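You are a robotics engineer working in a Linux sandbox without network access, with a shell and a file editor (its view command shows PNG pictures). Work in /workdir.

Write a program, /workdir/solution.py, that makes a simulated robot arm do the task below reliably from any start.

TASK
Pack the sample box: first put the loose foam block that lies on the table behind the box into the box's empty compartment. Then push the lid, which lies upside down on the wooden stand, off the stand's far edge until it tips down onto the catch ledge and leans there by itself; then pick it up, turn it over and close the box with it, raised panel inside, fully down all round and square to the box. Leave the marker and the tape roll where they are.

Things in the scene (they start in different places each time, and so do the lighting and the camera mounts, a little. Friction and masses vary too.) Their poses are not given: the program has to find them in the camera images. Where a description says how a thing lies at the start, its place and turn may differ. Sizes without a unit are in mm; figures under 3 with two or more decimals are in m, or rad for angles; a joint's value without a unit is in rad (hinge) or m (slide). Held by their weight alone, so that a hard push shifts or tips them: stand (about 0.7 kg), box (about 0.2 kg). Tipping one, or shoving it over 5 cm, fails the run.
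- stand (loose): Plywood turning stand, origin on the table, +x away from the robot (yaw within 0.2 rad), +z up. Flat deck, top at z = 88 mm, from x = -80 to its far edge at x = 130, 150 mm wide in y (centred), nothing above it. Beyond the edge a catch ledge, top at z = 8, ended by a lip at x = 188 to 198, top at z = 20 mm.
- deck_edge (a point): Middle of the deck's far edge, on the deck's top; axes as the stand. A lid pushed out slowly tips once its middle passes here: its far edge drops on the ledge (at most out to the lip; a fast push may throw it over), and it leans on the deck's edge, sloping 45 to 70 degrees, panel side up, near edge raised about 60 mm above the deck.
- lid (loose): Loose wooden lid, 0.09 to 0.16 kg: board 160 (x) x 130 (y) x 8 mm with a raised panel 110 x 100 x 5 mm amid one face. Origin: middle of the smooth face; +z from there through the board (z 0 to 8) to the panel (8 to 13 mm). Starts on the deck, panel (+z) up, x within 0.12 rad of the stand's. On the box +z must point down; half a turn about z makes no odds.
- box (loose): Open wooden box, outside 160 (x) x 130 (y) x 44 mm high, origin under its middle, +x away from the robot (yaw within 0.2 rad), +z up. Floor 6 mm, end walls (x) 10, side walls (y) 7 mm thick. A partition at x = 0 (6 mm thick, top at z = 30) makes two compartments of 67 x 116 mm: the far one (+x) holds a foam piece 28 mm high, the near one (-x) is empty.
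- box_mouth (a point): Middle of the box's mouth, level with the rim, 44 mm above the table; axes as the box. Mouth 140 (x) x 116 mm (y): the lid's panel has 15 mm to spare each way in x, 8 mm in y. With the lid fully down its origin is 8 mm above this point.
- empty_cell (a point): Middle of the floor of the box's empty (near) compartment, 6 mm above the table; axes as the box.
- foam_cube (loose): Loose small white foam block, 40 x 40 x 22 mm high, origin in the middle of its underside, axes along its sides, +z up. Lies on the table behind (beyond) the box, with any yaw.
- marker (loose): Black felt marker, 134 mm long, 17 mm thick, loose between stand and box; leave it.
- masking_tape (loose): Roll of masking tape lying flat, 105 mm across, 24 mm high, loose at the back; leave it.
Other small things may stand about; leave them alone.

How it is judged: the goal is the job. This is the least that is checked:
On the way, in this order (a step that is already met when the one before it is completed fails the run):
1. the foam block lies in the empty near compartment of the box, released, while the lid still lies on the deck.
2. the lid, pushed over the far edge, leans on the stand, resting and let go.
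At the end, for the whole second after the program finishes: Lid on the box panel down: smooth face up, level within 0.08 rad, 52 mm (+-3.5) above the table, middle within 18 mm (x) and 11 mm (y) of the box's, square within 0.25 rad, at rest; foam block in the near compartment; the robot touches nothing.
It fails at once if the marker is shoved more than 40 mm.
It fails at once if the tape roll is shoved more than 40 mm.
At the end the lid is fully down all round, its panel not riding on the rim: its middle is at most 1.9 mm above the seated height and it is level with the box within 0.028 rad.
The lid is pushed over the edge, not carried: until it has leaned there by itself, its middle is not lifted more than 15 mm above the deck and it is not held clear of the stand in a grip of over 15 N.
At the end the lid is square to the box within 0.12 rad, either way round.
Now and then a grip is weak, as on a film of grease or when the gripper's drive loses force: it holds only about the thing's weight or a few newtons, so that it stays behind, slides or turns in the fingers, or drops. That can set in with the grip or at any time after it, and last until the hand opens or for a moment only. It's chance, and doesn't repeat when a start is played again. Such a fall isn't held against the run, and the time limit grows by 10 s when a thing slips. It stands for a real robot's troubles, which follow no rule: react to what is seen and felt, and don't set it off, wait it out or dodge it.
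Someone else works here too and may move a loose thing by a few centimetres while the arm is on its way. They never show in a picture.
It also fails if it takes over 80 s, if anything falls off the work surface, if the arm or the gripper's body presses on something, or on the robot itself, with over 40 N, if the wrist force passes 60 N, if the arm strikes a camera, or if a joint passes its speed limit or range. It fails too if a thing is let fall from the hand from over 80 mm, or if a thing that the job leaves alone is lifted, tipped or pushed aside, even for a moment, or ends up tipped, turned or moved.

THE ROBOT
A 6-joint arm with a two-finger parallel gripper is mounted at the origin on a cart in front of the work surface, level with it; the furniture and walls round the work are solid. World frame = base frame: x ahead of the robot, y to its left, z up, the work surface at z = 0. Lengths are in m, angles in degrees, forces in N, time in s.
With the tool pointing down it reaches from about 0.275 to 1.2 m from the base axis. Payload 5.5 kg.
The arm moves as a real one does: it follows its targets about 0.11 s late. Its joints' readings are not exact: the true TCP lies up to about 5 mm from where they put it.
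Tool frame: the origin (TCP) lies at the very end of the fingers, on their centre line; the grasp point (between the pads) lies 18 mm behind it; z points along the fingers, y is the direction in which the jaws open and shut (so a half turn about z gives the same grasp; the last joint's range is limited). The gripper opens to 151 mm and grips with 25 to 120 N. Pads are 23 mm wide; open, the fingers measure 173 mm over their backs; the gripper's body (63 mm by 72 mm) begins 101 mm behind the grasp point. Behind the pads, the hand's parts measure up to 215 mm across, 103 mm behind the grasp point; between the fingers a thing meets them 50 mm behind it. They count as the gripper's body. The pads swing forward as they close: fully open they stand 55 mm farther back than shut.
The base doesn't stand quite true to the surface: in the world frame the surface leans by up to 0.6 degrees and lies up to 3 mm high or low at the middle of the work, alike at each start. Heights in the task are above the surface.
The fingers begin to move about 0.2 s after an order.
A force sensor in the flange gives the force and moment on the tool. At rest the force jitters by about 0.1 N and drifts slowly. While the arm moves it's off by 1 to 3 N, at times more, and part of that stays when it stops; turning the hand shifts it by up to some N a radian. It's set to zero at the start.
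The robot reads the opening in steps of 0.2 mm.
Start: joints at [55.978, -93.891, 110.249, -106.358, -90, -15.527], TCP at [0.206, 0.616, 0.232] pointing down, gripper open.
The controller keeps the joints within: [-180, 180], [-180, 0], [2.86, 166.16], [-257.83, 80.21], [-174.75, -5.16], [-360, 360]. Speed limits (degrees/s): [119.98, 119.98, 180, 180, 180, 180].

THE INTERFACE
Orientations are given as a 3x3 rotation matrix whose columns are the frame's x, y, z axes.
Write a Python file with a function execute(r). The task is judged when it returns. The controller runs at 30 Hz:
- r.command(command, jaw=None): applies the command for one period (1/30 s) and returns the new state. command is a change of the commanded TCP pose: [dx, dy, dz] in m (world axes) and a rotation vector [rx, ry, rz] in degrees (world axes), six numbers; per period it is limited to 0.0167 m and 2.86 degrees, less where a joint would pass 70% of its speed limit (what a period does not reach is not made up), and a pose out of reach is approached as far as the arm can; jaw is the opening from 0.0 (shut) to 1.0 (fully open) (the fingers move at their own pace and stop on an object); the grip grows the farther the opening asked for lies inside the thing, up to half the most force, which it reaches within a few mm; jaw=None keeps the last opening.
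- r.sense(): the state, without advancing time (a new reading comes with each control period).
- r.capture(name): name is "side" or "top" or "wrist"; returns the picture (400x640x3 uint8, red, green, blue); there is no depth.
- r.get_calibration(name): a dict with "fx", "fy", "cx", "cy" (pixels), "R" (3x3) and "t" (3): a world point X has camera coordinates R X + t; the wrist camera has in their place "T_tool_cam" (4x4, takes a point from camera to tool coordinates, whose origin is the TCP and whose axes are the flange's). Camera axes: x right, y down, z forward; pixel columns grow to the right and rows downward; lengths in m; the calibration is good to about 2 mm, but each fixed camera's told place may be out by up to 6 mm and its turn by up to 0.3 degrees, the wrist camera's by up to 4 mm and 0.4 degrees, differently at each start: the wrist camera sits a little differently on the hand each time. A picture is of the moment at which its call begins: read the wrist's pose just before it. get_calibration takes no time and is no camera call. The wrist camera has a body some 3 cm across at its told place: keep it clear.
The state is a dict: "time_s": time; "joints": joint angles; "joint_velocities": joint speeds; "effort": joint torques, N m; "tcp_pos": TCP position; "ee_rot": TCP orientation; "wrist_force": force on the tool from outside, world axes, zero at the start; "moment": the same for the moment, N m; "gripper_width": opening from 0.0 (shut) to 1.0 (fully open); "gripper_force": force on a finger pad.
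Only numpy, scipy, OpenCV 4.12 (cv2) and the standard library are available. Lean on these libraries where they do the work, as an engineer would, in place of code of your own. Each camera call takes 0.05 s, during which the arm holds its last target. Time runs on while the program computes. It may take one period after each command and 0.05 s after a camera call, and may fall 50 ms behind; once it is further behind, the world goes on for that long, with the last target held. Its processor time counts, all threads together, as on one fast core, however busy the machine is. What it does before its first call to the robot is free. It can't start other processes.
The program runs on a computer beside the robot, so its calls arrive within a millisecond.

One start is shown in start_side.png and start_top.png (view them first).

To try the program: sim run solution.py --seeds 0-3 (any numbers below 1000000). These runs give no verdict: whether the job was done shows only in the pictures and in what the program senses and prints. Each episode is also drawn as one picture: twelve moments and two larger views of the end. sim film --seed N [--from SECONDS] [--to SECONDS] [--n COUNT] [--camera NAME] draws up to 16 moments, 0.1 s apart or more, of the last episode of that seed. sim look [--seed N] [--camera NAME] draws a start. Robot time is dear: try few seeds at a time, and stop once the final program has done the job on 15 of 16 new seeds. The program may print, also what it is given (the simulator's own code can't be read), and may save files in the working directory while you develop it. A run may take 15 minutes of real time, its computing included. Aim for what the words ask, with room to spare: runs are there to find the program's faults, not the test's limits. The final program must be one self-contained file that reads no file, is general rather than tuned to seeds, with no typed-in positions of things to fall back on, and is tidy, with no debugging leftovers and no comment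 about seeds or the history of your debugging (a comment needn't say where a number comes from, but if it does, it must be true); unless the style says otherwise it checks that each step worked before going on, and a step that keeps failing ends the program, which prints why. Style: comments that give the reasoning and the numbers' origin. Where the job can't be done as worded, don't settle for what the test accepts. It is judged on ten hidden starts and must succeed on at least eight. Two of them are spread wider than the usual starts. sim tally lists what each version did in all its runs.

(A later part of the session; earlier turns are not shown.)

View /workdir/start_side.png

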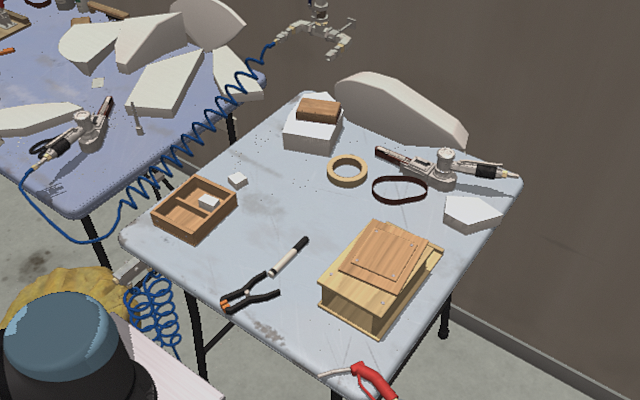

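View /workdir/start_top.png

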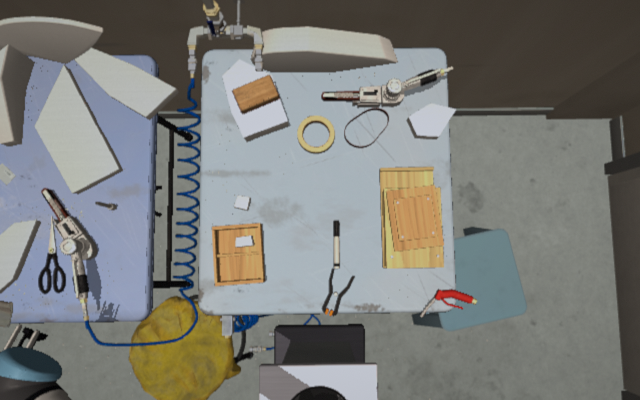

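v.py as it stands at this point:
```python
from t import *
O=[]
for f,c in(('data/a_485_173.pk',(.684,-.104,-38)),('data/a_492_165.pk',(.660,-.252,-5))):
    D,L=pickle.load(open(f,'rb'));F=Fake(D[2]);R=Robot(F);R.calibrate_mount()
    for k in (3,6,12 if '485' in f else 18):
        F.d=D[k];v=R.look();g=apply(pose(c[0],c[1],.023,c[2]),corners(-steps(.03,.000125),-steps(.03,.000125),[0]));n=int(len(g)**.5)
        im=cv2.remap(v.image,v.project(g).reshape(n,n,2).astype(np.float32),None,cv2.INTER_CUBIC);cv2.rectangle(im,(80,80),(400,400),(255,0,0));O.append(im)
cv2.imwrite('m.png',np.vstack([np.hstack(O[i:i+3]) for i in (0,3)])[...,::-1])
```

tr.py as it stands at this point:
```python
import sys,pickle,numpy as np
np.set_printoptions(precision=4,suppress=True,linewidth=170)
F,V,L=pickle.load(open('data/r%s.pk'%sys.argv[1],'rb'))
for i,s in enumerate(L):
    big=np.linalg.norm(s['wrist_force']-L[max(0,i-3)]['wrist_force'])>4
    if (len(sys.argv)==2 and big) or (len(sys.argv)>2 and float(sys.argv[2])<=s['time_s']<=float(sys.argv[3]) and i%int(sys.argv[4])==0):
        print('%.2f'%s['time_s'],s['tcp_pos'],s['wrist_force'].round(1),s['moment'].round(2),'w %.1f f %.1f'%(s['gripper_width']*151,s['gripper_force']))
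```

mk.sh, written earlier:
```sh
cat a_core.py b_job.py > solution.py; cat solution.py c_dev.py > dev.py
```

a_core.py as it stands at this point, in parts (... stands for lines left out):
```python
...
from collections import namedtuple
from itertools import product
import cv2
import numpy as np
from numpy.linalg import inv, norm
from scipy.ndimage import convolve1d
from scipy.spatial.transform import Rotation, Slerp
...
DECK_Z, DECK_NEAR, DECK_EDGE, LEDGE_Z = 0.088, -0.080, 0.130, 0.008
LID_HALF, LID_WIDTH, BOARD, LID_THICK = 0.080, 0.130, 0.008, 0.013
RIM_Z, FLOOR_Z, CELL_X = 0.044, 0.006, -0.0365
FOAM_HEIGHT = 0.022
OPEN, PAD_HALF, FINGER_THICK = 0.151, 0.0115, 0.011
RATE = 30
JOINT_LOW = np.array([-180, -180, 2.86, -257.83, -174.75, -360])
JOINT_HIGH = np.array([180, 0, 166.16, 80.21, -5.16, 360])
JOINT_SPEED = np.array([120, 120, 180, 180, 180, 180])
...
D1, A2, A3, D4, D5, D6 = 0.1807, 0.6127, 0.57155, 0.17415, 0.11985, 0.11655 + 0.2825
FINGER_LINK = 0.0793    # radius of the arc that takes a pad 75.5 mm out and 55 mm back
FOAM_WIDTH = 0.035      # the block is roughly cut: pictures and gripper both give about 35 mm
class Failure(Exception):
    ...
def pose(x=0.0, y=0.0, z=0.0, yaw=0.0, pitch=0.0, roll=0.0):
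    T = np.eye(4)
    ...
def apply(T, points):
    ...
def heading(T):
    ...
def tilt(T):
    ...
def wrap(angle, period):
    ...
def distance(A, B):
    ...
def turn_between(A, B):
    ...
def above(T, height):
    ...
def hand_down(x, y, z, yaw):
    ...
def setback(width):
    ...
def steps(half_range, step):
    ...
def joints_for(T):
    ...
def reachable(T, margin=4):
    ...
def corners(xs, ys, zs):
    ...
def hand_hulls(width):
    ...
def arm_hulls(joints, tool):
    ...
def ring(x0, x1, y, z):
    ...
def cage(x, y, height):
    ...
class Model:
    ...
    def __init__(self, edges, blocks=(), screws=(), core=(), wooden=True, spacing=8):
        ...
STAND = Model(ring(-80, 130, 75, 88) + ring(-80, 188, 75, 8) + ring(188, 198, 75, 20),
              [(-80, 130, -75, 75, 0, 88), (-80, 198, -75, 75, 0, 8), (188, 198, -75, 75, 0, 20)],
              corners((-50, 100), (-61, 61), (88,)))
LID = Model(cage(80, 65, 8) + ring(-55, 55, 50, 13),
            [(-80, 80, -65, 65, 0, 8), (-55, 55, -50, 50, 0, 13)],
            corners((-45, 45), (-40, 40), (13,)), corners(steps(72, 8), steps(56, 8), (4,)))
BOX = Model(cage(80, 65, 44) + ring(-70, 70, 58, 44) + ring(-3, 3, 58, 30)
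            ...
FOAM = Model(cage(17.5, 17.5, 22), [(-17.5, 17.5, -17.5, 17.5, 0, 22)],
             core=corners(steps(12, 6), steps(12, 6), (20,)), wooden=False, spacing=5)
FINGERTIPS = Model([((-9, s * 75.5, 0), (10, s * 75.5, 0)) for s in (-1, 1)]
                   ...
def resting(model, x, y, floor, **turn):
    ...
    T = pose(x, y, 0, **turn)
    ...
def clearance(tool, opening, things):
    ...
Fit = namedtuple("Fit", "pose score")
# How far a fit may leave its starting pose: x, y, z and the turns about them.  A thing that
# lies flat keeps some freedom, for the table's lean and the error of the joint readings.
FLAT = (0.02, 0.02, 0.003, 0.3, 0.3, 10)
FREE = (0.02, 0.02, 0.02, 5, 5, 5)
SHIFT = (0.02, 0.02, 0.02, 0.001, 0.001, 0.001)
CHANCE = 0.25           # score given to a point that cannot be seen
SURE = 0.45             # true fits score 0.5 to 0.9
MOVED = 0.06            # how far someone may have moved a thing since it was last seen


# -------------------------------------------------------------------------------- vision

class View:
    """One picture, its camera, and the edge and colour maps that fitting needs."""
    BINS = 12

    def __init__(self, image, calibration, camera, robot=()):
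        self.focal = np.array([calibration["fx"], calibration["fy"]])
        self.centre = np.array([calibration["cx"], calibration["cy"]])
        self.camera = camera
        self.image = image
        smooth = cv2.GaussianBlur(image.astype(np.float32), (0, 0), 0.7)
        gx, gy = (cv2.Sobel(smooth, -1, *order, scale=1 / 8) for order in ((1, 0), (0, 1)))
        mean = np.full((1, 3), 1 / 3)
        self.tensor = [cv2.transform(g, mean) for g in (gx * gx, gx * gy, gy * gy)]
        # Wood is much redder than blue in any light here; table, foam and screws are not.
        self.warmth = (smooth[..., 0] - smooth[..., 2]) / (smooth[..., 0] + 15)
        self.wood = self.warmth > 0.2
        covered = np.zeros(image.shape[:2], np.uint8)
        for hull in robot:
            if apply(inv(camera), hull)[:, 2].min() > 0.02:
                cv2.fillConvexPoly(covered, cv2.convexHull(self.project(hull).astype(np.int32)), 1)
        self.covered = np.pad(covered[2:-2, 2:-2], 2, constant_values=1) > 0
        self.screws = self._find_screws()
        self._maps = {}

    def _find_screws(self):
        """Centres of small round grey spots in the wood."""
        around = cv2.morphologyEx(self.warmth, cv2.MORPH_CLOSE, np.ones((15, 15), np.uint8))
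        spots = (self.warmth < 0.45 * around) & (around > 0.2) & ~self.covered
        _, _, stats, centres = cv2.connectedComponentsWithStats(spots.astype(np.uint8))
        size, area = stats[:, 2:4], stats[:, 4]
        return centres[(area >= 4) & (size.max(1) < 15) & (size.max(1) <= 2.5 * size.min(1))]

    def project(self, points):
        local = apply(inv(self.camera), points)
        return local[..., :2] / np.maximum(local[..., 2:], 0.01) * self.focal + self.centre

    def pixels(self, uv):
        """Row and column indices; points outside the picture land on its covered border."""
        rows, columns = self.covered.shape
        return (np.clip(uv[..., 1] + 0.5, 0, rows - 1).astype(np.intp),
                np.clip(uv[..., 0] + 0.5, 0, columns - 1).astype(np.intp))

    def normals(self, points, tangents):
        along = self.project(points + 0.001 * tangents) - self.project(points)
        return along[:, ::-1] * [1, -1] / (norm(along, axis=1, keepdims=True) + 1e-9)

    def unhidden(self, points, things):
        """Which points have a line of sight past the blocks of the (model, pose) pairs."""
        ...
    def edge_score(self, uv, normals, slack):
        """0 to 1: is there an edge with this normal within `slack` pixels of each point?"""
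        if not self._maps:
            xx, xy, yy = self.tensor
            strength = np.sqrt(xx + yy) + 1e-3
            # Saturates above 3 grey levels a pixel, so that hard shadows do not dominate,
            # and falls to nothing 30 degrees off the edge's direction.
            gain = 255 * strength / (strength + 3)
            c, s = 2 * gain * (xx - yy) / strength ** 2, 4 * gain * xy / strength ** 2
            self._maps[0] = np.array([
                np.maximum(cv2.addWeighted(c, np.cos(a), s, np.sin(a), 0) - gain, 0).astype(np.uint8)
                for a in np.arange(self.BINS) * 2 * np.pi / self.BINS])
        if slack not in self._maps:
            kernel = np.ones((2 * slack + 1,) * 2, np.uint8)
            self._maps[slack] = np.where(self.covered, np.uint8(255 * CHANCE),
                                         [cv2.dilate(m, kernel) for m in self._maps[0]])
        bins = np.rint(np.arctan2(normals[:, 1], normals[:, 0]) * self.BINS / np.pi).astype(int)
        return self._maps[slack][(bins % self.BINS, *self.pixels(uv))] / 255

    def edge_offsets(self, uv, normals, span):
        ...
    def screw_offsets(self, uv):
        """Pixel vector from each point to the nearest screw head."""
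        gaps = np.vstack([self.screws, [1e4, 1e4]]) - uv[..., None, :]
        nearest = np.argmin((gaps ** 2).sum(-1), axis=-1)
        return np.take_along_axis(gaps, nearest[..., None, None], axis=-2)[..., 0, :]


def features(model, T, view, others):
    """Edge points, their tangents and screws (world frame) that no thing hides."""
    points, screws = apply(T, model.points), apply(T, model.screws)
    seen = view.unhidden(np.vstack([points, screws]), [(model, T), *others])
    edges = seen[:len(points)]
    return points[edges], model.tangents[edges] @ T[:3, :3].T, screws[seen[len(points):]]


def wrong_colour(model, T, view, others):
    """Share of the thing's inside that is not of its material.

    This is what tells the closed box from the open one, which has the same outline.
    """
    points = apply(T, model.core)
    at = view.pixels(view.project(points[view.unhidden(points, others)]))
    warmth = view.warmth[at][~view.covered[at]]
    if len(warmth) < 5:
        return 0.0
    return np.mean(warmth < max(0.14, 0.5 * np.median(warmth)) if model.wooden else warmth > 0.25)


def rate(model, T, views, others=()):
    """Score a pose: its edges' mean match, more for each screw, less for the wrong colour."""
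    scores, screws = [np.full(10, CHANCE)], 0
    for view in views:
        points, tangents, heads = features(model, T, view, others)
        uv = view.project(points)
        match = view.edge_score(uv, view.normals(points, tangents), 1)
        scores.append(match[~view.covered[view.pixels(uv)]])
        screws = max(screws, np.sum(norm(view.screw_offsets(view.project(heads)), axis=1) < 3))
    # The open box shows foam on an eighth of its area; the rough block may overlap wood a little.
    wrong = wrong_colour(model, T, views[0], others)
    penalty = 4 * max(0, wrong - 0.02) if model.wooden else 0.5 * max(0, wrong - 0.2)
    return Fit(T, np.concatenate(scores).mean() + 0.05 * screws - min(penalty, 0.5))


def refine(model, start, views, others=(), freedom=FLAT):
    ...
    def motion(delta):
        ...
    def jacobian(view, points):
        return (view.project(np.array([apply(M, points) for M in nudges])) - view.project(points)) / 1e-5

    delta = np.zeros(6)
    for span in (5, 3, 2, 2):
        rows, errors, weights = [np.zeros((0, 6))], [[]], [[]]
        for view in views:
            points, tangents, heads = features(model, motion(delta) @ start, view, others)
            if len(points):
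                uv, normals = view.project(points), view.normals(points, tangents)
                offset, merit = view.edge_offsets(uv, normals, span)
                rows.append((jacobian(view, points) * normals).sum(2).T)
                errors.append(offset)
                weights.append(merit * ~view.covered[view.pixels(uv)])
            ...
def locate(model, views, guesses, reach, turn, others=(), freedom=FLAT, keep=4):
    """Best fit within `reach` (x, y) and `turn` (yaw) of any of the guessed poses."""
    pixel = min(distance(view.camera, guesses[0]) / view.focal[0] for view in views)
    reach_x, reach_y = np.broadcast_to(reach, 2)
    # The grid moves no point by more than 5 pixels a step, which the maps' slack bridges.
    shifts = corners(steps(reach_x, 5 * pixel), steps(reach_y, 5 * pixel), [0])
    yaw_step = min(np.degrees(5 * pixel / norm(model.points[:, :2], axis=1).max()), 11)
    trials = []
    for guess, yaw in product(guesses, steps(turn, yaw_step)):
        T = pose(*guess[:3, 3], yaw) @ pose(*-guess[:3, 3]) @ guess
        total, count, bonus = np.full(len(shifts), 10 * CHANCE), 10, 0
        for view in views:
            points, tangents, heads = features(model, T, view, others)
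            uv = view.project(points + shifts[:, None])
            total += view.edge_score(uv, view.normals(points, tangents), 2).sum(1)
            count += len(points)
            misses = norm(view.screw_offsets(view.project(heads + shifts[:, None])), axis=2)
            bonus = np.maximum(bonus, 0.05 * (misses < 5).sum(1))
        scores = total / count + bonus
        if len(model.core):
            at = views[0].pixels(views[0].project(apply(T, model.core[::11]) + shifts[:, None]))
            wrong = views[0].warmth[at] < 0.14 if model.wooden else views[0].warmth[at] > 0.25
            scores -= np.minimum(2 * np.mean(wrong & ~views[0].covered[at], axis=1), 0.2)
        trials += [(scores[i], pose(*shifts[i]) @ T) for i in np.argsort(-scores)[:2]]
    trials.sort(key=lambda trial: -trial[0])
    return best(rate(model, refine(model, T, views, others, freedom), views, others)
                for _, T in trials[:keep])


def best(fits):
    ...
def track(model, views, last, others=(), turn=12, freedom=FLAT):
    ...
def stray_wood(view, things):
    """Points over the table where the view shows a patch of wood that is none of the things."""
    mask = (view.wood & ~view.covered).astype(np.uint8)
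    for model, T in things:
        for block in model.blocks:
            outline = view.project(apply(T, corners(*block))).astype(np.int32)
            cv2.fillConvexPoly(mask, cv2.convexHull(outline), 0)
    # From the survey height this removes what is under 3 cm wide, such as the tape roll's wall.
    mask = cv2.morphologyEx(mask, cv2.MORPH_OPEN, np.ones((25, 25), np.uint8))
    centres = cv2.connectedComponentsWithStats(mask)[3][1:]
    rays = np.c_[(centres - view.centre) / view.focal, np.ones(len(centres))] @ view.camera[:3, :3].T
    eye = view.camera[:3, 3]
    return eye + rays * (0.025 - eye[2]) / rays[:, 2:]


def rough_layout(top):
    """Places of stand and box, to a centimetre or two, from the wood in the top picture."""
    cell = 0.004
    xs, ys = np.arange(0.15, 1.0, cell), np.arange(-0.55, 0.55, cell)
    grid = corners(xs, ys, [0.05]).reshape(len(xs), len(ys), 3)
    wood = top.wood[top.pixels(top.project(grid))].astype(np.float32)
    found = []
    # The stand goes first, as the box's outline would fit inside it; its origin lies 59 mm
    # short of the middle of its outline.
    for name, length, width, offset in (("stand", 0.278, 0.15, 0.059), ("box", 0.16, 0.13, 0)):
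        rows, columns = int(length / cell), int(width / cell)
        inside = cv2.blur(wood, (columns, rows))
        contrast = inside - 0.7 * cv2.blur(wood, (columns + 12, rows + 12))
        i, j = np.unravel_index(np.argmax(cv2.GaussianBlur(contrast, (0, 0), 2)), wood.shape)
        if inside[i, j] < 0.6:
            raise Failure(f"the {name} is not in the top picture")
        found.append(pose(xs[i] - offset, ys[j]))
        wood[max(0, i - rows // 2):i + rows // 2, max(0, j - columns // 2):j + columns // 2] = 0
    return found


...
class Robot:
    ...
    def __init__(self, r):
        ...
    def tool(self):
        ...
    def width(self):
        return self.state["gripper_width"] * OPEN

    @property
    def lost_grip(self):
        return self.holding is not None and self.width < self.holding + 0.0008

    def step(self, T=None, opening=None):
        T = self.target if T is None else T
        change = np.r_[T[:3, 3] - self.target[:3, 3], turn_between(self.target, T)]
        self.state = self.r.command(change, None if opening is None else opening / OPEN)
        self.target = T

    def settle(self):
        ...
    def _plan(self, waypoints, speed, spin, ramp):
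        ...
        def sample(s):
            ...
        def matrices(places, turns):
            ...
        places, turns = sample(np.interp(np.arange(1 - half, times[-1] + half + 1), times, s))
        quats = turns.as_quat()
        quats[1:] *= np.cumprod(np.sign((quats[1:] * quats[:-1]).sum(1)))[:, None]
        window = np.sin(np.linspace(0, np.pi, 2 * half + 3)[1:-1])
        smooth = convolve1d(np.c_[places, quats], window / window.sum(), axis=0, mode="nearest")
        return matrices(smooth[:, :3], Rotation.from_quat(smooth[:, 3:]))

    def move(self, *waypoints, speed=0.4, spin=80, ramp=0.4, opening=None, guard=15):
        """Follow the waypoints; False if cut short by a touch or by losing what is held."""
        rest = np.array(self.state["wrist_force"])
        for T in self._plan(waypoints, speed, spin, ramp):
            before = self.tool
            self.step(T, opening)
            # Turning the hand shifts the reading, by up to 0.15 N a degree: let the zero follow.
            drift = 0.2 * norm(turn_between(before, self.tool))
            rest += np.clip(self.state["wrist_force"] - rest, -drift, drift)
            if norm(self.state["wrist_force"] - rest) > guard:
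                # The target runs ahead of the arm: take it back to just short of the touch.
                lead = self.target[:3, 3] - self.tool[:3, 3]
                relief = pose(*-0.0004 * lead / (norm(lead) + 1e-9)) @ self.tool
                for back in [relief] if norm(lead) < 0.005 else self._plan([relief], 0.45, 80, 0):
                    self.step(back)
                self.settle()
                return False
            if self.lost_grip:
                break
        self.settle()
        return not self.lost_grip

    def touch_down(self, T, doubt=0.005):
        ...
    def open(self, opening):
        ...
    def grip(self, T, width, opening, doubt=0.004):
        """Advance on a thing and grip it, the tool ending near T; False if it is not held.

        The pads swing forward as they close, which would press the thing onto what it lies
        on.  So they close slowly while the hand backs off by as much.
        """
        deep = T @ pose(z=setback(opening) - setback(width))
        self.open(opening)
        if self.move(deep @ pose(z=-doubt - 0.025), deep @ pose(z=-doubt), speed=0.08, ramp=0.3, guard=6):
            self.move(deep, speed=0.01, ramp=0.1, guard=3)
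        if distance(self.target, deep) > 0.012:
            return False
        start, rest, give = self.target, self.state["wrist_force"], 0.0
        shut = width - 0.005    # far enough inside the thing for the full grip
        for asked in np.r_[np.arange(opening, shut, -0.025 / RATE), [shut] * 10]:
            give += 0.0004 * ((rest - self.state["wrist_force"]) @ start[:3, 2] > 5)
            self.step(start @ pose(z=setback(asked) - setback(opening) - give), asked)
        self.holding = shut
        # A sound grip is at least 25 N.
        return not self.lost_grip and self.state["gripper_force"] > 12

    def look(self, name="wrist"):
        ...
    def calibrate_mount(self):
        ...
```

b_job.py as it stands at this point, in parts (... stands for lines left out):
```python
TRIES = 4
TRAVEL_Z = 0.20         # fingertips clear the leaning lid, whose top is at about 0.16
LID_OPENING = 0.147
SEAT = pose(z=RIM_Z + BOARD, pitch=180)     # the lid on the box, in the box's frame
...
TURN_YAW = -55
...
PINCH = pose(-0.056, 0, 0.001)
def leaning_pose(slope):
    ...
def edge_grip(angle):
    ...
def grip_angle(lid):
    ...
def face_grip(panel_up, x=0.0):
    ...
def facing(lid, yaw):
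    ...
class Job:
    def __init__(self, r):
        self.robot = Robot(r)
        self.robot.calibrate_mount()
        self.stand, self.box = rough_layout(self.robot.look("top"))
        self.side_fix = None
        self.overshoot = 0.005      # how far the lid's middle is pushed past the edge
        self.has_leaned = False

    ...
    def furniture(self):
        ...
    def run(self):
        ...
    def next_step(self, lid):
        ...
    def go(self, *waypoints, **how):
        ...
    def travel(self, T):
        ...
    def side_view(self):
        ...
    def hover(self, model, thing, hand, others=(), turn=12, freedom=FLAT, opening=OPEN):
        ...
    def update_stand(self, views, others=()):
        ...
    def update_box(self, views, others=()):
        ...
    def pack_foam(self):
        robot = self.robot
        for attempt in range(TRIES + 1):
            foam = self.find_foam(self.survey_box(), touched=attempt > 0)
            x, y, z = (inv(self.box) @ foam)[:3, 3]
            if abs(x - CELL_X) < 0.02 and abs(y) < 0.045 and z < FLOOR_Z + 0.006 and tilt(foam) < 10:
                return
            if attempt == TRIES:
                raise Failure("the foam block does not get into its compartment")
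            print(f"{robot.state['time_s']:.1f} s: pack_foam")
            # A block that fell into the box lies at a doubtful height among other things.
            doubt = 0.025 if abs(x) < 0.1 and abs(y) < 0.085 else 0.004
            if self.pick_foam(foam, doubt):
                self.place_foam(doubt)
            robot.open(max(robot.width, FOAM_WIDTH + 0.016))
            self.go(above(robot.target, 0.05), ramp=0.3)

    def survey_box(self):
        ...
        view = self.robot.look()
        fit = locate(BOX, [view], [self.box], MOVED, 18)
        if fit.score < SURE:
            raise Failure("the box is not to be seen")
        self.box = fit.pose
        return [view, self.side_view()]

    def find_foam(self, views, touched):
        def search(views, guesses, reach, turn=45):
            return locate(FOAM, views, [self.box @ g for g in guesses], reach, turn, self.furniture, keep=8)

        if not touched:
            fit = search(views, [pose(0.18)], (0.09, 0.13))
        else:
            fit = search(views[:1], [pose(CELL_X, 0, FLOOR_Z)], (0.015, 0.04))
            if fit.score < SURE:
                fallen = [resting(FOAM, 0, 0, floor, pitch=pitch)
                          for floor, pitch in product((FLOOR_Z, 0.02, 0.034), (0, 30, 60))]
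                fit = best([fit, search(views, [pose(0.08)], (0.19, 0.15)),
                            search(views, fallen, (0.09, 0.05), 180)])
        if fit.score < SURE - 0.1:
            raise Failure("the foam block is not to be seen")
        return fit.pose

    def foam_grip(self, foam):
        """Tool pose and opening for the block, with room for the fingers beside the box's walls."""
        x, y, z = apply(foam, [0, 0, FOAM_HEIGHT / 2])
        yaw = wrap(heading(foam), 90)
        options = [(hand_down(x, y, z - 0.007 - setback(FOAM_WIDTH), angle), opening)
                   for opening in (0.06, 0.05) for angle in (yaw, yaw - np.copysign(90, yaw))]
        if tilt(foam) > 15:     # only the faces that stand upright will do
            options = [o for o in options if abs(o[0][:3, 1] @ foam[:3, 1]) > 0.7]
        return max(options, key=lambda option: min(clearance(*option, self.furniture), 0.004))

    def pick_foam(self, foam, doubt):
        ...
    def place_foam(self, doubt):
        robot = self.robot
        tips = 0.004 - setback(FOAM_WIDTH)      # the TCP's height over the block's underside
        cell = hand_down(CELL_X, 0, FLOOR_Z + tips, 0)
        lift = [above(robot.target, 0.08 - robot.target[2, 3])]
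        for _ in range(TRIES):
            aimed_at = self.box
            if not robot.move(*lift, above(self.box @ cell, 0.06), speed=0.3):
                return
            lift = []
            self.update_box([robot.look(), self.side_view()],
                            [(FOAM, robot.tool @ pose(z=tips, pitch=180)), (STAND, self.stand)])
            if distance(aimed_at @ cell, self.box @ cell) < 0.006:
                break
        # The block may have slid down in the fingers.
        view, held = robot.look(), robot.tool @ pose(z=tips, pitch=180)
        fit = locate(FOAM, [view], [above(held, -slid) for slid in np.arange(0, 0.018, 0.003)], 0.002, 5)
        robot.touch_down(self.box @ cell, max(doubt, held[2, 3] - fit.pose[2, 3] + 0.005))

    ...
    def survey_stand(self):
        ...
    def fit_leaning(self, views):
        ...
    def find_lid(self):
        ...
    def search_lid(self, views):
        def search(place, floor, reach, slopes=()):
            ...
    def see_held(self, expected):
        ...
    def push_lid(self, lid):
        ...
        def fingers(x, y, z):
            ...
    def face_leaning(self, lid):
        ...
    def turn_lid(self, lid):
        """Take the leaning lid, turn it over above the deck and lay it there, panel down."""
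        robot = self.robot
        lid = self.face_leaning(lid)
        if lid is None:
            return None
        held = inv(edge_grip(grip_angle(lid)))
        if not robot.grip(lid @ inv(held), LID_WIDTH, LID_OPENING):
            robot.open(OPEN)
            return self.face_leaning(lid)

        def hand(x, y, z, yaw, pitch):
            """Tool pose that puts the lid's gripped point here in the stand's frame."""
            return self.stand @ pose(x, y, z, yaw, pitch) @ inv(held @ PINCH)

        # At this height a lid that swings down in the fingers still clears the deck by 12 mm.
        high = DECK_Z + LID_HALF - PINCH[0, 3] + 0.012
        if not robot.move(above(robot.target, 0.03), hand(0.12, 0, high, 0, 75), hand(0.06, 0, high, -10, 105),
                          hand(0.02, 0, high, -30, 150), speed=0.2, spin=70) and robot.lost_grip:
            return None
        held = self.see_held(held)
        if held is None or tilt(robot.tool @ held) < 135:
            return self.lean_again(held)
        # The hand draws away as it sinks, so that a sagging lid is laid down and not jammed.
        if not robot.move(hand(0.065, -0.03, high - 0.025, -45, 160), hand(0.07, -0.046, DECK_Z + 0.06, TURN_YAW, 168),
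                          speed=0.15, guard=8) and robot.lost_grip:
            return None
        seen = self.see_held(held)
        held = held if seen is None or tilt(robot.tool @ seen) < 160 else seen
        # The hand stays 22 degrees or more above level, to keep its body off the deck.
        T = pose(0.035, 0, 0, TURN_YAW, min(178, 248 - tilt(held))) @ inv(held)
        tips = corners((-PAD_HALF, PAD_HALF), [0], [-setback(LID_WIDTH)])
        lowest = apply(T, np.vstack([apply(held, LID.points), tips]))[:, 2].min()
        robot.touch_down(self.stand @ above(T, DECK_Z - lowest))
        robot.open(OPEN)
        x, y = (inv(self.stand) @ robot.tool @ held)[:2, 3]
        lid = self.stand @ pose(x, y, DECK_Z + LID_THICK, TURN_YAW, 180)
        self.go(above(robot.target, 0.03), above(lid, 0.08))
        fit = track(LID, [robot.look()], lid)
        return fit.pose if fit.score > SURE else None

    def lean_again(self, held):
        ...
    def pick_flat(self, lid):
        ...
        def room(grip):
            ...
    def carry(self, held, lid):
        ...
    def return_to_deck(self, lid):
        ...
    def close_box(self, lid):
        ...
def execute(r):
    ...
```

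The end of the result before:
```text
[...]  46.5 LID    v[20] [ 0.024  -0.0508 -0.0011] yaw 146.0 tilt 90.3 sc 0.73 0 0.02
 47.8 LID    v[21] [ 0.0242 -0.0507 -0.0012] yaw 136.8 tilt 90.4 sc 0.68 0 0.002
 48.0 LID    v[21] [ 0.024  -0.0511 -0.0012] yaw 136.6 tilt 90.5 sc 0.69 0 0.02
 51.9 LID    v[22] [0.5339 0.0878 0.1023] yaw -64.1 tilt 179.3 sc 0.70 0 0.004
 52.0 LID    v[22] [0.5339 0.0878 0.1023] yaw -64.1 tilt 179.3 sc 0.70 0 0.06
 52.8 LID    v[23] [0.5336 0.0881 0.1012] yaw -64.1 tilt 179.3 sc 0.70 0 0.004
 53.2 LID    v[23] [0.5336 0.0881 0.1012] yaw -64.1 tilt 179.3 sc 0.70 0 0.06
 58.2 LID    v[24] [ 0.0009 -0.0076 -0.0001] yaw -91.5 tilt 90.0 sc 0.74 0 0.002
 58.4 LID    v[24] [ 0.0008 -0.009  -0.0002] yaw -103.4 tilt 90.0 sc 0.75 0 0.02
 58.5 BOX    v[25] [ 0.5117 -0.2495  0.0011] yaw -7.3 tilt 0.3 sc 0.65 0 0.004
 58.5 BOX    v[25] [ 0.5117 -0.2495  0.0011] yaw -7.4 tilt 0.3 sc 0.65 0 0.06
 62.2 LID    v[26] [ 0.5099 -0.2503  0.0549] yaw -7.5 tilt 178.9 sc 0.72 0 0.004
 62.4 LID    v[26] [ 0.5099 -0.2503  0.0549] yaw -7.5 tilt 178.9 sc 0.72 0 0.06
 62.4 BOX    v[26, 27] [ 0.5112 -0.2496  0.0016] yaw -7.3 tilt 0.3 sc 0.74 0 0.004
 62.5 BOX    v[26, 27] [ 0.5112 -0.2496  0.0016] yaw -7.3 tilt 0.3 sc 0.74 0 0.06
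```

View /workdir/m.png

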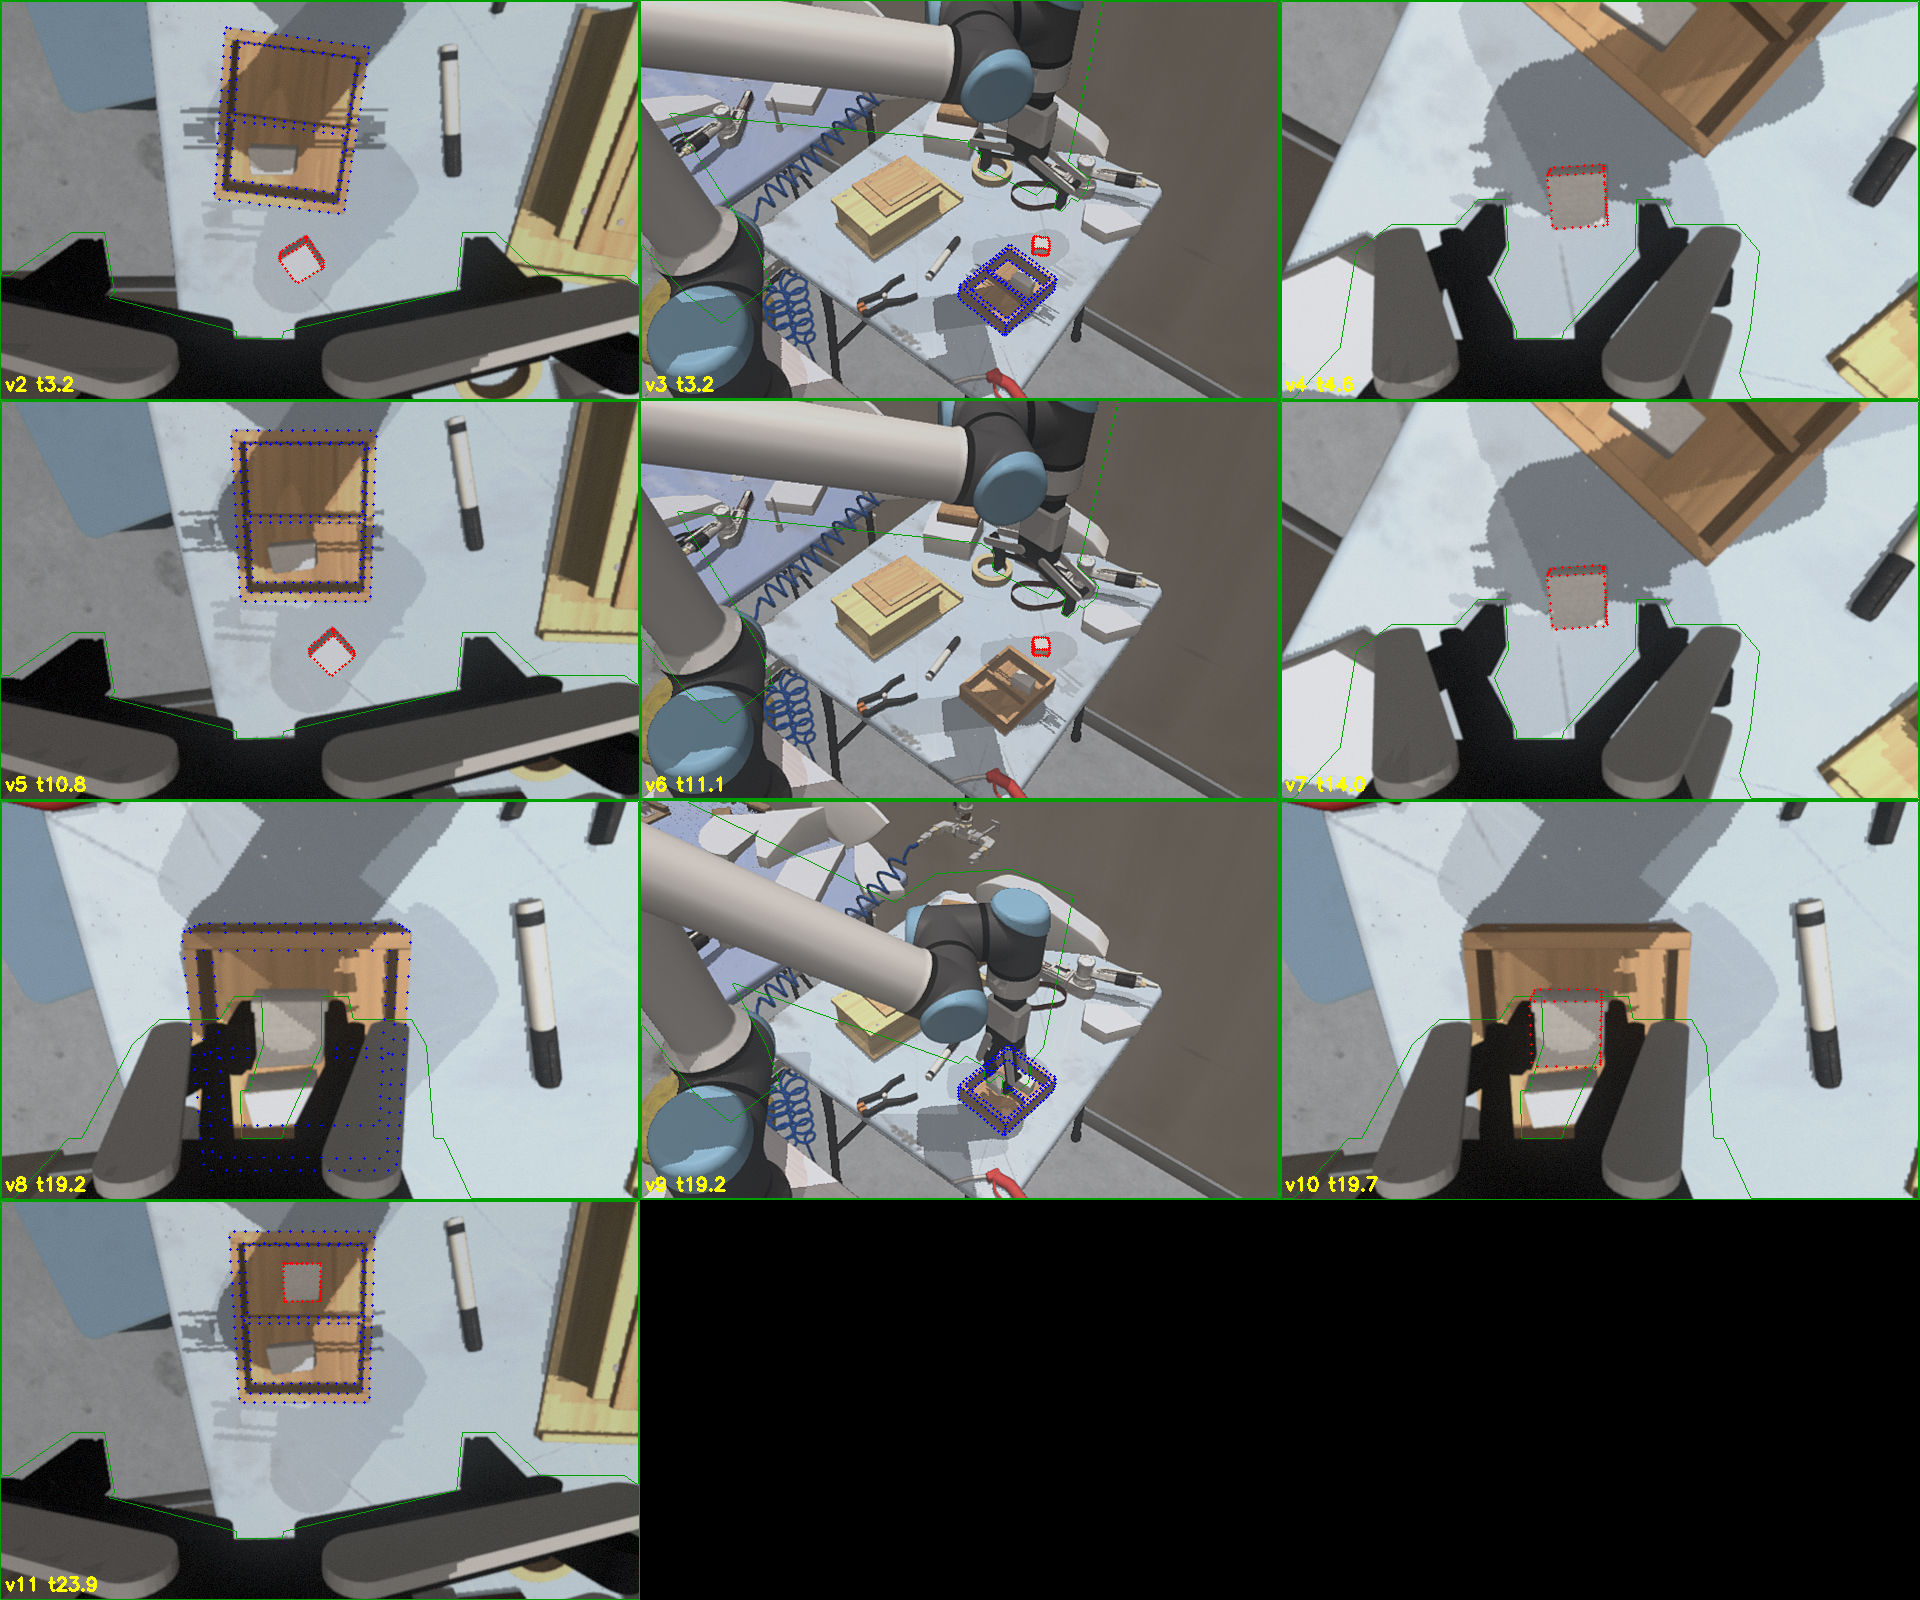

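```bash
cd /workdir; cat > v.py <<'E'
from a_core import *
import pickle,copy
np.set_printoptions(precision=1,suppress=True,linewidth=170)
for n in range(5):
    F,V,L=pickle.load(open('data/r%d.pk'%n,'rb'))
    for name,M in(('STAND',STAND),('LID',LID)):
      done=set()
      for f in [f for f in F if f['m']==name and (f['o'] or name=='LID')]:
        i,c=f['v'][0]
        if i in done or len(done)>1: continue
        done.add(i);v=View(*V[i][:4]);m=copy.copy(M);m.screws=np.zeros((0,3));o=[(LID,T) for _,T in f['o']]
        T=refine(m,f['T'],[v],o);T=refine(m,T,[v],o);uv=v.project(apply(T,M.screws));off=v.screw_offsets(uv);ok=norm(off,axis=1)<5
        C=inv(T)@v.camera;r=np.c_[(uv+off-v.centre)/v.focal,np.ones(4)]@C[:3,:3].T;P=C[:3,3]+r*(M.screws[0,2]-C[2,3])/r[:,2:]
        print(n,name,'z %.1f -> %.1f'%(f['T'][2,3]*1e3,T[2,3]*1e3),np.degrees(T[:2,2]),(P[ok,:2]*1e3).ravel())
E
python3 v.py; python3 tr.py 2
```

```text
0 STAND z 1.1 -> 0.5 [-0.7  0.2] [-50.1 -60.1 -50.2  60.3 100.9 -59.9]
0 STAND z -0.6 -> -0.5 [-0.6  0.2] []
0 LID z 90.4 -> 91.4 [-0.4  0.1] [-43.9 -39.8 -44.4  40.   45.8 -39.7  45.2  40.1]
0 LID z 90.2 -> 89.0 [-0.4  0.1] [-44.1 -40.3 -44.4  40.1  46.7 -40.3  46.1  40.2]
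1 STAND z 0.1 -> -0.7 [-0.7 -0.1] [-50.9 -61.3 -50.3  60.6]
1 STAND z -1.0 -> -0.0 [-0.5 -0.1] [-50.9 -61.3 -50.4  60.4]
1 LID z 91.4 -> 93.1 [-0.3 -0. ] [-44.1 -40.2 -44.2  39.4  45.6 -40.2  45.4  39.3]
1 LID z 90.7 -> 90.0 [-0.4 -0.1] [-43.8 -40.3 -44.3  39.8  46.4 -40.1  46.2  40.1]
2 STAND z 0.4 -> -0.0 [-0.8  0.2] [-50.  -60.5 -50.1  60.2]
2 STAND z -1.0 -> -0.7 [-0.7  0.1] [-49.9 -60.9 -50.   60.5]
2 LID z 89.7 -> 87.5 [-0.3  0.1] [-46.1 -39.4 -45.   41.   44.8 -40.9  45.6  39.6]
2 LID z 90.1 -> 87.9 [-0.4  0.1] [-45.6 -39.8 -44.8  40.8  45.6 -41.   46.2  39.9]
3 STAND z -1.1 -> -1.9 [-0.9  0.2] [-50.2 -60.9 -50.4  60.4]
3 STAND z -2.3 -> -2.1 [-0.8  0.1] []
3 LID z 90.0 -> 90.9 [-0.6  0.1] [-43.8 -41.2 -44.2  38.6  45.8 -40.6  45.6  39.2]
3 LID z 90.0 -> 88.3 [-0.6  0.1] [-44.1 -40.9 -44.1  39.6  46.6 -40.9  46.4  39.6]
4 STAND z 1.8 -> 1.0 [-0.7  0.1] [-50.2 -59.8 -50.2  60.3 100.  -61.7]
4 STAND z -1.1 -> -0.9 [-0.7  0.1] [-49.8 -60.6 -49.8  60.3 101.6 -63. ]
4 LID z 91.5 -> 92.6 [-0.3  0.1] [-44.6 -39.8 -44.5  39.6  45.2 -40.3  45.1  39.4]
4 LID z 90.3 -> 89.4 [-0.4  0.1] [-44.3 -40.1 -44.4  39.9  46.2 -40.4  44.5  40.1]
3.17 [0.5968 0.2031 0.1638] [-3.6  1.2 -0.8] [-0.02  0.07  0.01] w 103.3 f 0.0
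11.62 [0.4806 0.2116 0.0082] [-8.7 -1.2 12.7] [-0.39  2.45  0.  ] w 34.3 f 62.6
11.65 [0.4806 0.2116 0.0081] [-13.3  -1.7  21.1] [-0.67  4.3   0.03] w 34.3 f 63.5
11.68 [0.4806 0.2116 0.0082] [-9.9 -1.1 12.2] [-0.42  2.92  0.  ] w 34.3 f 62.5
11.72 [0.4806 0.2116 0.0083] [-3.  -0.3 -0.5] [-0.03  0.07  0.01] w 34.3 f 61.1
11.75 [0.4806 0.2116 0.0084] [-2.9 -0.5 -0.5] [-0.02  0.03  0.01] w 34.3 f 61.2
11.78 [0.4806 0.2116 0.0085] [-3.1 -0.6 -0.4] [-0.02  0.04  0.02] w 34.3 f 61.2
20.61 [ 0.4407 -0.2901  0.0794] [-4.6  1.6  6.5] [ 0.57  0.9  -0.07] w 80.1 f 3.1
20.64 [ 0.4407 -0.2902  0.0794] [-7.1  4.3 11.7] [ 1.4   1.72 -0.16] w 80.1 f 6.0
20.68 [ 0.4407 -0.2902  0.0794] [-6.   3.7  8.3] [ 1.35  1.31 -0.11] w 80.1 f 4.3
20.71 [ 0.4407 -0.2901  0.0796] [-2.9 -0.9  0. ] [-0.01  0.09  0.01] w 80.1 f 0.1
20.74 [ 0.4407 -0.2901  0.0797] [-3.2 -0.8 -0.1] [-0.03  0.09 -0.  ] w 80.1 f 0.0
20.77 [ 0.4407 -0.2901  0.0798] [-3.  -0.9 -0.2] [-0.04  0.09  0.02] w 80.1 f 0.0
41.12 [ 0.5569 -0.2991  0.0833] [-1.4 -0.8  4.8] [-1.34 -1.27  0.04] w 128.6 f 104.2
41.22 [ 0.5569 -0.2992  0.0836] [-1.2 -0.1  0.7] [-2.36 -1.72  0.05] w 128.6 f 102.2
```

```bash
cd /workdir; cat > ed.py <<'E'
class Ed:
    def __init__(s,f): s.f=f;s.s=open(f).read()
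    def rep(s,a,b):
        assert s.s.count(a)==1,(s.s.count(a),a);s.s=s.s.replace(a,b)
    def cut(s,a,b,new):
        i=s.s.index(a);j=s.s.index(b,i);s.s=s.s[:i]+new+s.s[j:]
    def save(s): open(s.f,'w').write(s.s)
E
python3 - <<'E'
from ed import Ed
e=Ed('a_core.py')
e.rep('(-61, 61)','(-60, 60)')
e.rep('''    def pixels(self, uv):''','''    def project_shifted(self, points, shifts):
        """project(points + shift) for every shift, at a fraction of the cost."""
        back = inv(self.camera)
        local, moves = apply(back, points).astype(np.float32), (shifts @ back[:3, :3].T).astype(np.float32)
        xyz = local.T[:, None].copy() + moves.T[:, :, None].copy()
        xyz[:2] /= np.maximum(xyz[2], 0.01)
        for plane, focal, centre in zip(xyz, self.focal, self.centre):
            plane *= float(focal)
            plane += float(centre)
        return np.moveaxis(xyz[:2], 0, -1)

    def pixels(self, uv):''')
e.cut('''        """Row and column indices;''','    def normals','''        """Flat pixel indices; points outside the picture land on its covered border."""
        rows, columns = self.covered.shape
        return (np.clip(uv[..., 1] + 0.5, 0, rows - 1).astype(np.int32) * columns
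                + np.clip(uv[..., 0] + 0.5, 0, columns - 1).astype(np.int32))

    def warmth_at(self, points):
        """The colour's warmth at each point; NaN where the picture does not show it."""
        return self.warmth.take(self.pixels(self.project(points)))

''')
e.rep('''        self.wood = self.warmth > 0.2
''','')
e.rep('''        self._maps = {}
''','''        self.warmth[self.covered] = np.nan
        self._maps = {}
''')
e.rep('(around > 0.2)','(around > WOOD)')
e.rep('''        return self._maps[slack][(bins % self.BINS, *self.pixels(uv))] / 255''','''        index = self.pixels(uv) + bins % self.BINS * self.covered.size
        return self._maps[slack].take(index) / np.float32(255)''')
e.rep('match[~view.covered[view.pixels(uv)]]','match[~view.covered.take(view.pixels(uv))]')
e.rep('merit * ~view.covered[view.pixels(uv)]','merit * ~view.covered.take(view.pixels(uv))')
e.rep('''    at = view.pixels(view.project(points[view.unhidden(points, others)]))
    warmth = view.warmth[at][~view.covered[at]]
''','''    warmth = view.warmth_at(points[view.unhidden(points, others)])
    warmth = warmth[~np.isnan(warmth)]
''')
e.rep('max(0.14, 0.5 * np.median(warmth)) if model.wooden else warmth > 0.25','max(NOT_WOOD, 0.5 * np.median(warmth)) if model.wooden else warmth > NOT_FOAM')
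e.rep('(view.wood & ~view.covered)','(view.warmth > WOOD)')
e.rep('top.wood[top.pixels(top.project(grid))]','(top.warmth_at(grid) > WOOD)')
e.rep('''since it was last seen
''','''since it was last seen
# Warmth is (red - blue) / red: wood has 0.3 or more; table, foam and screws have about 0,
# though foam in the box's shade takes on some.
NOT_WOOD, WOOD, NOT_FOAM = 0.14, 0.2, 0.25
''')
e.rep('''        # Wood is much redder than blue in any light here; table, foam and screws are not.
''','')
e.cut('    pixel = min(distance','        trials +=','''    pixel = [distance(view.camera, guesses[0]) / view.focal[0] for view in views]
    reach_x, reach_y = np.broadcast_to(reach, 2)
    # A grid step moves a point by 5 pixels, or 4 mm in a wide search; the maps' slack bridges it.
    step = max(5 * min(pixel), 0.004 * (reach_x > 0.03))
    shifts = corners(steps(reach_x, step), steps(reach_y, step), [0])
    yaw_step = min(np.degrees(step / norm(model.points[:, :2], axis=1).mean()), 11)
    trials = []
    for guess, yaw in product(guesses, steps(turn, yaw_step)):
        T = pose(yaw=yaw) @ guess
        T[:3, 3] = guess[:3, 3]
        total, count, bonus = np.full(len(shifts), 5 * CHANCE), 5, 0
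        for view, size in zip(views, pixel):
            points, tangents, heads = features(model, T, view, others, every=2)
            slack = int(np.clip(step / size / 2 + 0.4, 1, 4))
            uv = view.project_shifted(points, shifts)
            total += view.edge_score(uv, view.normals(points, tangents), slack).sum(1)
            count += len(points)
            if len(heads):
                misses = view.screw_distance.take(view.pixels(view.project_shifted(heads, shifts)))
                bonus = np.maximum(bonus, 0.05 * (misses < slack + 3).sum(1))
        scores = total / count + bonus
        if len(model.core):
            uv = views[0].project_shifted(apply(T, model.core[::11]), shifts)
            warmth = views[0].warmth.take(views[0].pixels(uv))
            scores -= np.minimum(2 * np.mean(warmth < NOT_WOOD if model.wooden else warmth > NOT_FOAM, 1), 0.2)
''')
e.rep('''        self.warmth[self.covered] = np.nan
''','''        blank = np.ones_like(covered)
        blank.put(self.pixels(self.screws), 0)
        self.screw_distance = cv2.distanceTransform(blank, cv2.DIST_L2, 3)
        self.warmth[self.covered] = np.nan
''')
e.rep('def features(model, T, view, others):','def features(model, T, view, others, every=1):')
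e.rep('points, screws = apply(T, model.points), apply','points, screws = apply(T, model.points[::every]), apply')
e.rep('model.tangents[edges]','model.tangents[::every][edges]')
# grip / weak
e.rep('''    def step(self, T=None''','''    @property
    def weak_grip(self):
        """A sound grip is at least 25 N."""
        return self.holding is not None and self.state["gripper_force"] < 12

    def step(self, T=None''')
e.rep('''opening=None, guard=15):
        """Follow the waypoints; False if cut short by a touch or by losing what is held."""''','''opening=None, guard=15, firm=False):
        """Follow the waypoints; False if cut short.

        That happens at a touch of `guard` newtons, on losing what is held and, if the grip
        has to be `firm`, as soon as it weakens.
        """''')
e.rep('''            if self.lost_grip:
                break
        self.settle()
        return not self.lost_grip
''','''            if self.lost_grip or (firm and self.weak_grip):
                self.settle()
                return False
        self.settle()
        return not self.lost_grip
''')
e.cut('        self.open(opening)\n        if self.move(deep','    def look(','''        if self.move(deep @ pose(z=-doubt - 0.025), deep @ pose(z=-doubt), speed=0.1, ramp=0.3,
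                     opening=opening, guard=6):
            self.move(deep, speed=0.01, ramp=0.1, guard=3)
        if distance(self.target, deep) > 0.012:
            return False
        start, rest, give = self.target, self.state["wrist_force"], 0.0
        shut = width - 0.005    # far enough inside the thing for the full grip
        closing = np.r_[np.arange(width + 0.008, shut, -0.025 / RATE), [shut] * 9]
        nearing = np.arange(opening, width + 0.008, -0.06 / RATE)
        reopening = np.r_[np.arange(width, width + 0.014, 0.04 / RATE), [width + 0.014] * 5]
        # A grip that feels weak is let go and taken again.
        for openings in (np.r_[nearing, closing], np.r_[reopening, closing]):
            for asked in openings:
                give += 0.0004 * ((rest - self.state["wrist_force"]) @ start[:3, 2] > 5)
                self.step(start @ pose(z=setback(asked) - setback(opening) - give), asked)
            self.holding = shut
            if self.lost_grip or not self.weak_grip:
                break
        return not (self.lost_grip or self.weak_grip)

''')
e.save()

e=Ed('b_job.py')
e.rep('''        self.side_fix = None
''','''        self.side_fix = None
        self.first_look = None      # the view and pose of the box before the block was touched
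''')
e.rep('self.find_foam(self.survey_box(), touched=attempt > 0)','self.find_foam(self.survey_box())')
e.cut('    def find_foam','    def foam_grip','''    def find_foam(self, views):
        def search(views, guesses, reach, turn=45):
            return locate(FOAM, views, [self.box @ g for g in guesses], reach, turn, self.furniture, keep=8)

        if self.first_look is None:
            self.first_look = views[0], self.box
            fit = search(views, [pose(0.18)], (0.09, 0.13))
        else:
            fit = search(views[:1], [pose(CELL_X, 0, FLOOR_Z)], (0.015, 0.04))
            if fit.score > SURE:
                return fit.pose
            fit = best([fit, search(views, [pose(0.08)], (0.19, 0.15))])
            if fit.score < SURE + 0.15:
                x, y = self.new_pale_spot(views[0])
                fallen = [resting(FOAM, x, y, floor, pitch=pitch)
                          for floor, pitch in product(np.linspace(FLOOR_Z, RIM_Z, 6), (0, 20, 40, 65, 90))]
                fit = best([fit, search(views, fallen, 0.016, 180)])
        if fit.score < SURE - 0.1:
            raise Failure("the foam block is not to be seen")
        return fit.pose

    def new_pale_spot(self, view):
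        """Where in the box there is foam that was not there at first; else the other piece."""
        grid = corners(steps(0.076, 0.002), steps(0.06, 0.002), [0.034])
        first_view, first_box = self.first_look
        pale = view.warmth_at(apply(self.box, grid)) < WOOD
        new = pale & (first_view.warmth_at(apply(first_box, grid)) > NOT_FOAM)
        spot = grid[new if new.sum() > 60 else pale]    # 60 points: a fifth of the block
        return np.median(spot[:, :2], axis=0) if len(spot) else (0, 0)

''')
e.rep('''            self.update_box([robot.look(), self.side_view()],
                            [(FOAM, robot.tool @ pose(z=tips, pitch=180)), (STAND, self.stand)])''','''            view, held = robot.look(), robot.tool @ pose(z=tips, pitch=180)
            self.update_box([view, self.side_view()], [(FOAM, held), (STAND, self.stand)])''')
e.rep('''        view, held = robot.look(), robot.tool @ pose(z=tips, pitch=180)
        fit =''','''        fit =''')
e.rep('''        lid = self.face_leaning(lid)
        if lid is None:
            return None
        held''','''        if distance(robot.tool, lid @ edge_grip(grip_angle(lid)) @ pose(z=-0.05)) > 0.015:
            lid = self.face_leaning(lid)
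            if lid is None:
                return None
        held''')
e.cut('        if not robot.move(above(robot.target, 0.03), hand(0.12','        # The hand draws','''        turned = robot.move(above(robot.target, 0.03), hand(0.12, 0, high, 0, 75), hand(0.06, 0, high, -10, 105),
                            hand(0.02, 0, high, -30, 150), speed=0.2, spin=70, firm=True)
        if robot.lost_grip:
            return None
        if not turned and (robot.tool @ held)[2, 3] < lid[2, 3] + 0.03:
            # Its foot is still behind the deck, so it need only be lowered again.
            robot.touch_down(lid @ inv(held), 0.015)
            robot.open(OPEN)
            return self.face_leaning(lid)
        held = self.see_held(held)
        if held is None or tilt(robot.tool @ held) < 135 or not turned:
            return self.lean_again(held)
''')
e.save()
E
sh mk.sh; sim run dev.py --seeds 5-10
```

```text
seed 5: ran (46.53 s, 0.99 s of it while the program computed)
  peaks (forces smoothed over 0.04 s; joint_speed as a share of its limit): {'wrist_N': 13.91, 'joint_speed': 0.6}
  printed:
    3.1 s: pack_foam
    14.9 s: push_lid
    25.1 s: turn_lid
    35.5 s: close_box
    The box is packed and closed.
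    log 5 t 45.1333
seed 6: ran (48.41 s, 1.14 s of it while the program computed)
  peaks (forces smoothed over 0.04 s; joint_speed as a share of its limit): {'wrist_N': 16.87, 'joint_speed': 0.6}
  printed:
    2.8 s: pack_foam
    14.7 s: push_lid
    26.5 s: turn_lid
    37.6 s: close_box
    The box is packed and closed.
    log 6 t 47.025
seed 7: ran (54.43 s, 1.44 s of it while the program computed)
  peaks (forces smoothed over 0.04 s; joint_speed as a share of its limit): {'wrist_N': 13.16, 'joint_speed': 0.6}
  printed:
    3.0 s: pack_foam
    14.9 s: push_lid
    25.5 s: turn_lid
    36.1 s: close_box
    40.2 s: the lid is not where it should be; looking for it
    42.2 s: close_box
    The box is packed and closed.
    log 8 t 53.0417
seed 8: ran (48.99 s, 1.06 s of it while the program computed)
  peaks (forces smoothed over 0.04 s; joint_speed as a share of its limit): {'wrist_N': 15.24, 'joint_speed': 0.61}
  printed:
    3.0 s: pack_foam
    15.1 s: push_lid
    27.1 s: turn_lid
    38.0 s: close_box
    The box is packed and closed.
    log 7 t 47.6083
seed 9: ran (46.88 s, 0.91 s of it while the program computed)
  peaks (forces smoothed over 0.04 s; joint_speed as a share of its limit): {'wrist_N': 12.48, 'joint_speed': 0.6}
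  printed:
    2.4 s: pack_foam
    14.3 s: push_lid
    25.6 s: turn_lid
    36.1 s: close_box
    The box is packed and closed.
    log 10 t 45.4917
seed 10: ran (45.63 s, 0.9 s of it while the program computed)
  peaks (forces smoothed over 0.04 s; joint_speed as a share of its limit): {'wrist_N': 15.08, 'joint_speed': 0.6}
  printed:
    3.0 s: pack_foam
    14.6 s: push_lid
    24.4 s: turn_lid
    35.0 s: close_box
    The box is packed and closed.
    log 9 t 44.3333
seed 5 drawn, picture: /workdir/pics/film_17_5.png
seed 6 drawn, picture: /workdir/pics/film_17_6.png
seed 7 drawn, picture: /workdir/pics/film_17_7.png
seed 8 drawn, picture: /workdir/pics/film_17_8.png
seed 9 drawn, picture: /workdir/pics/film_17_9.png
seed 10 drawn, picture: /workdir/pics/film_17_10.png
6 run
```

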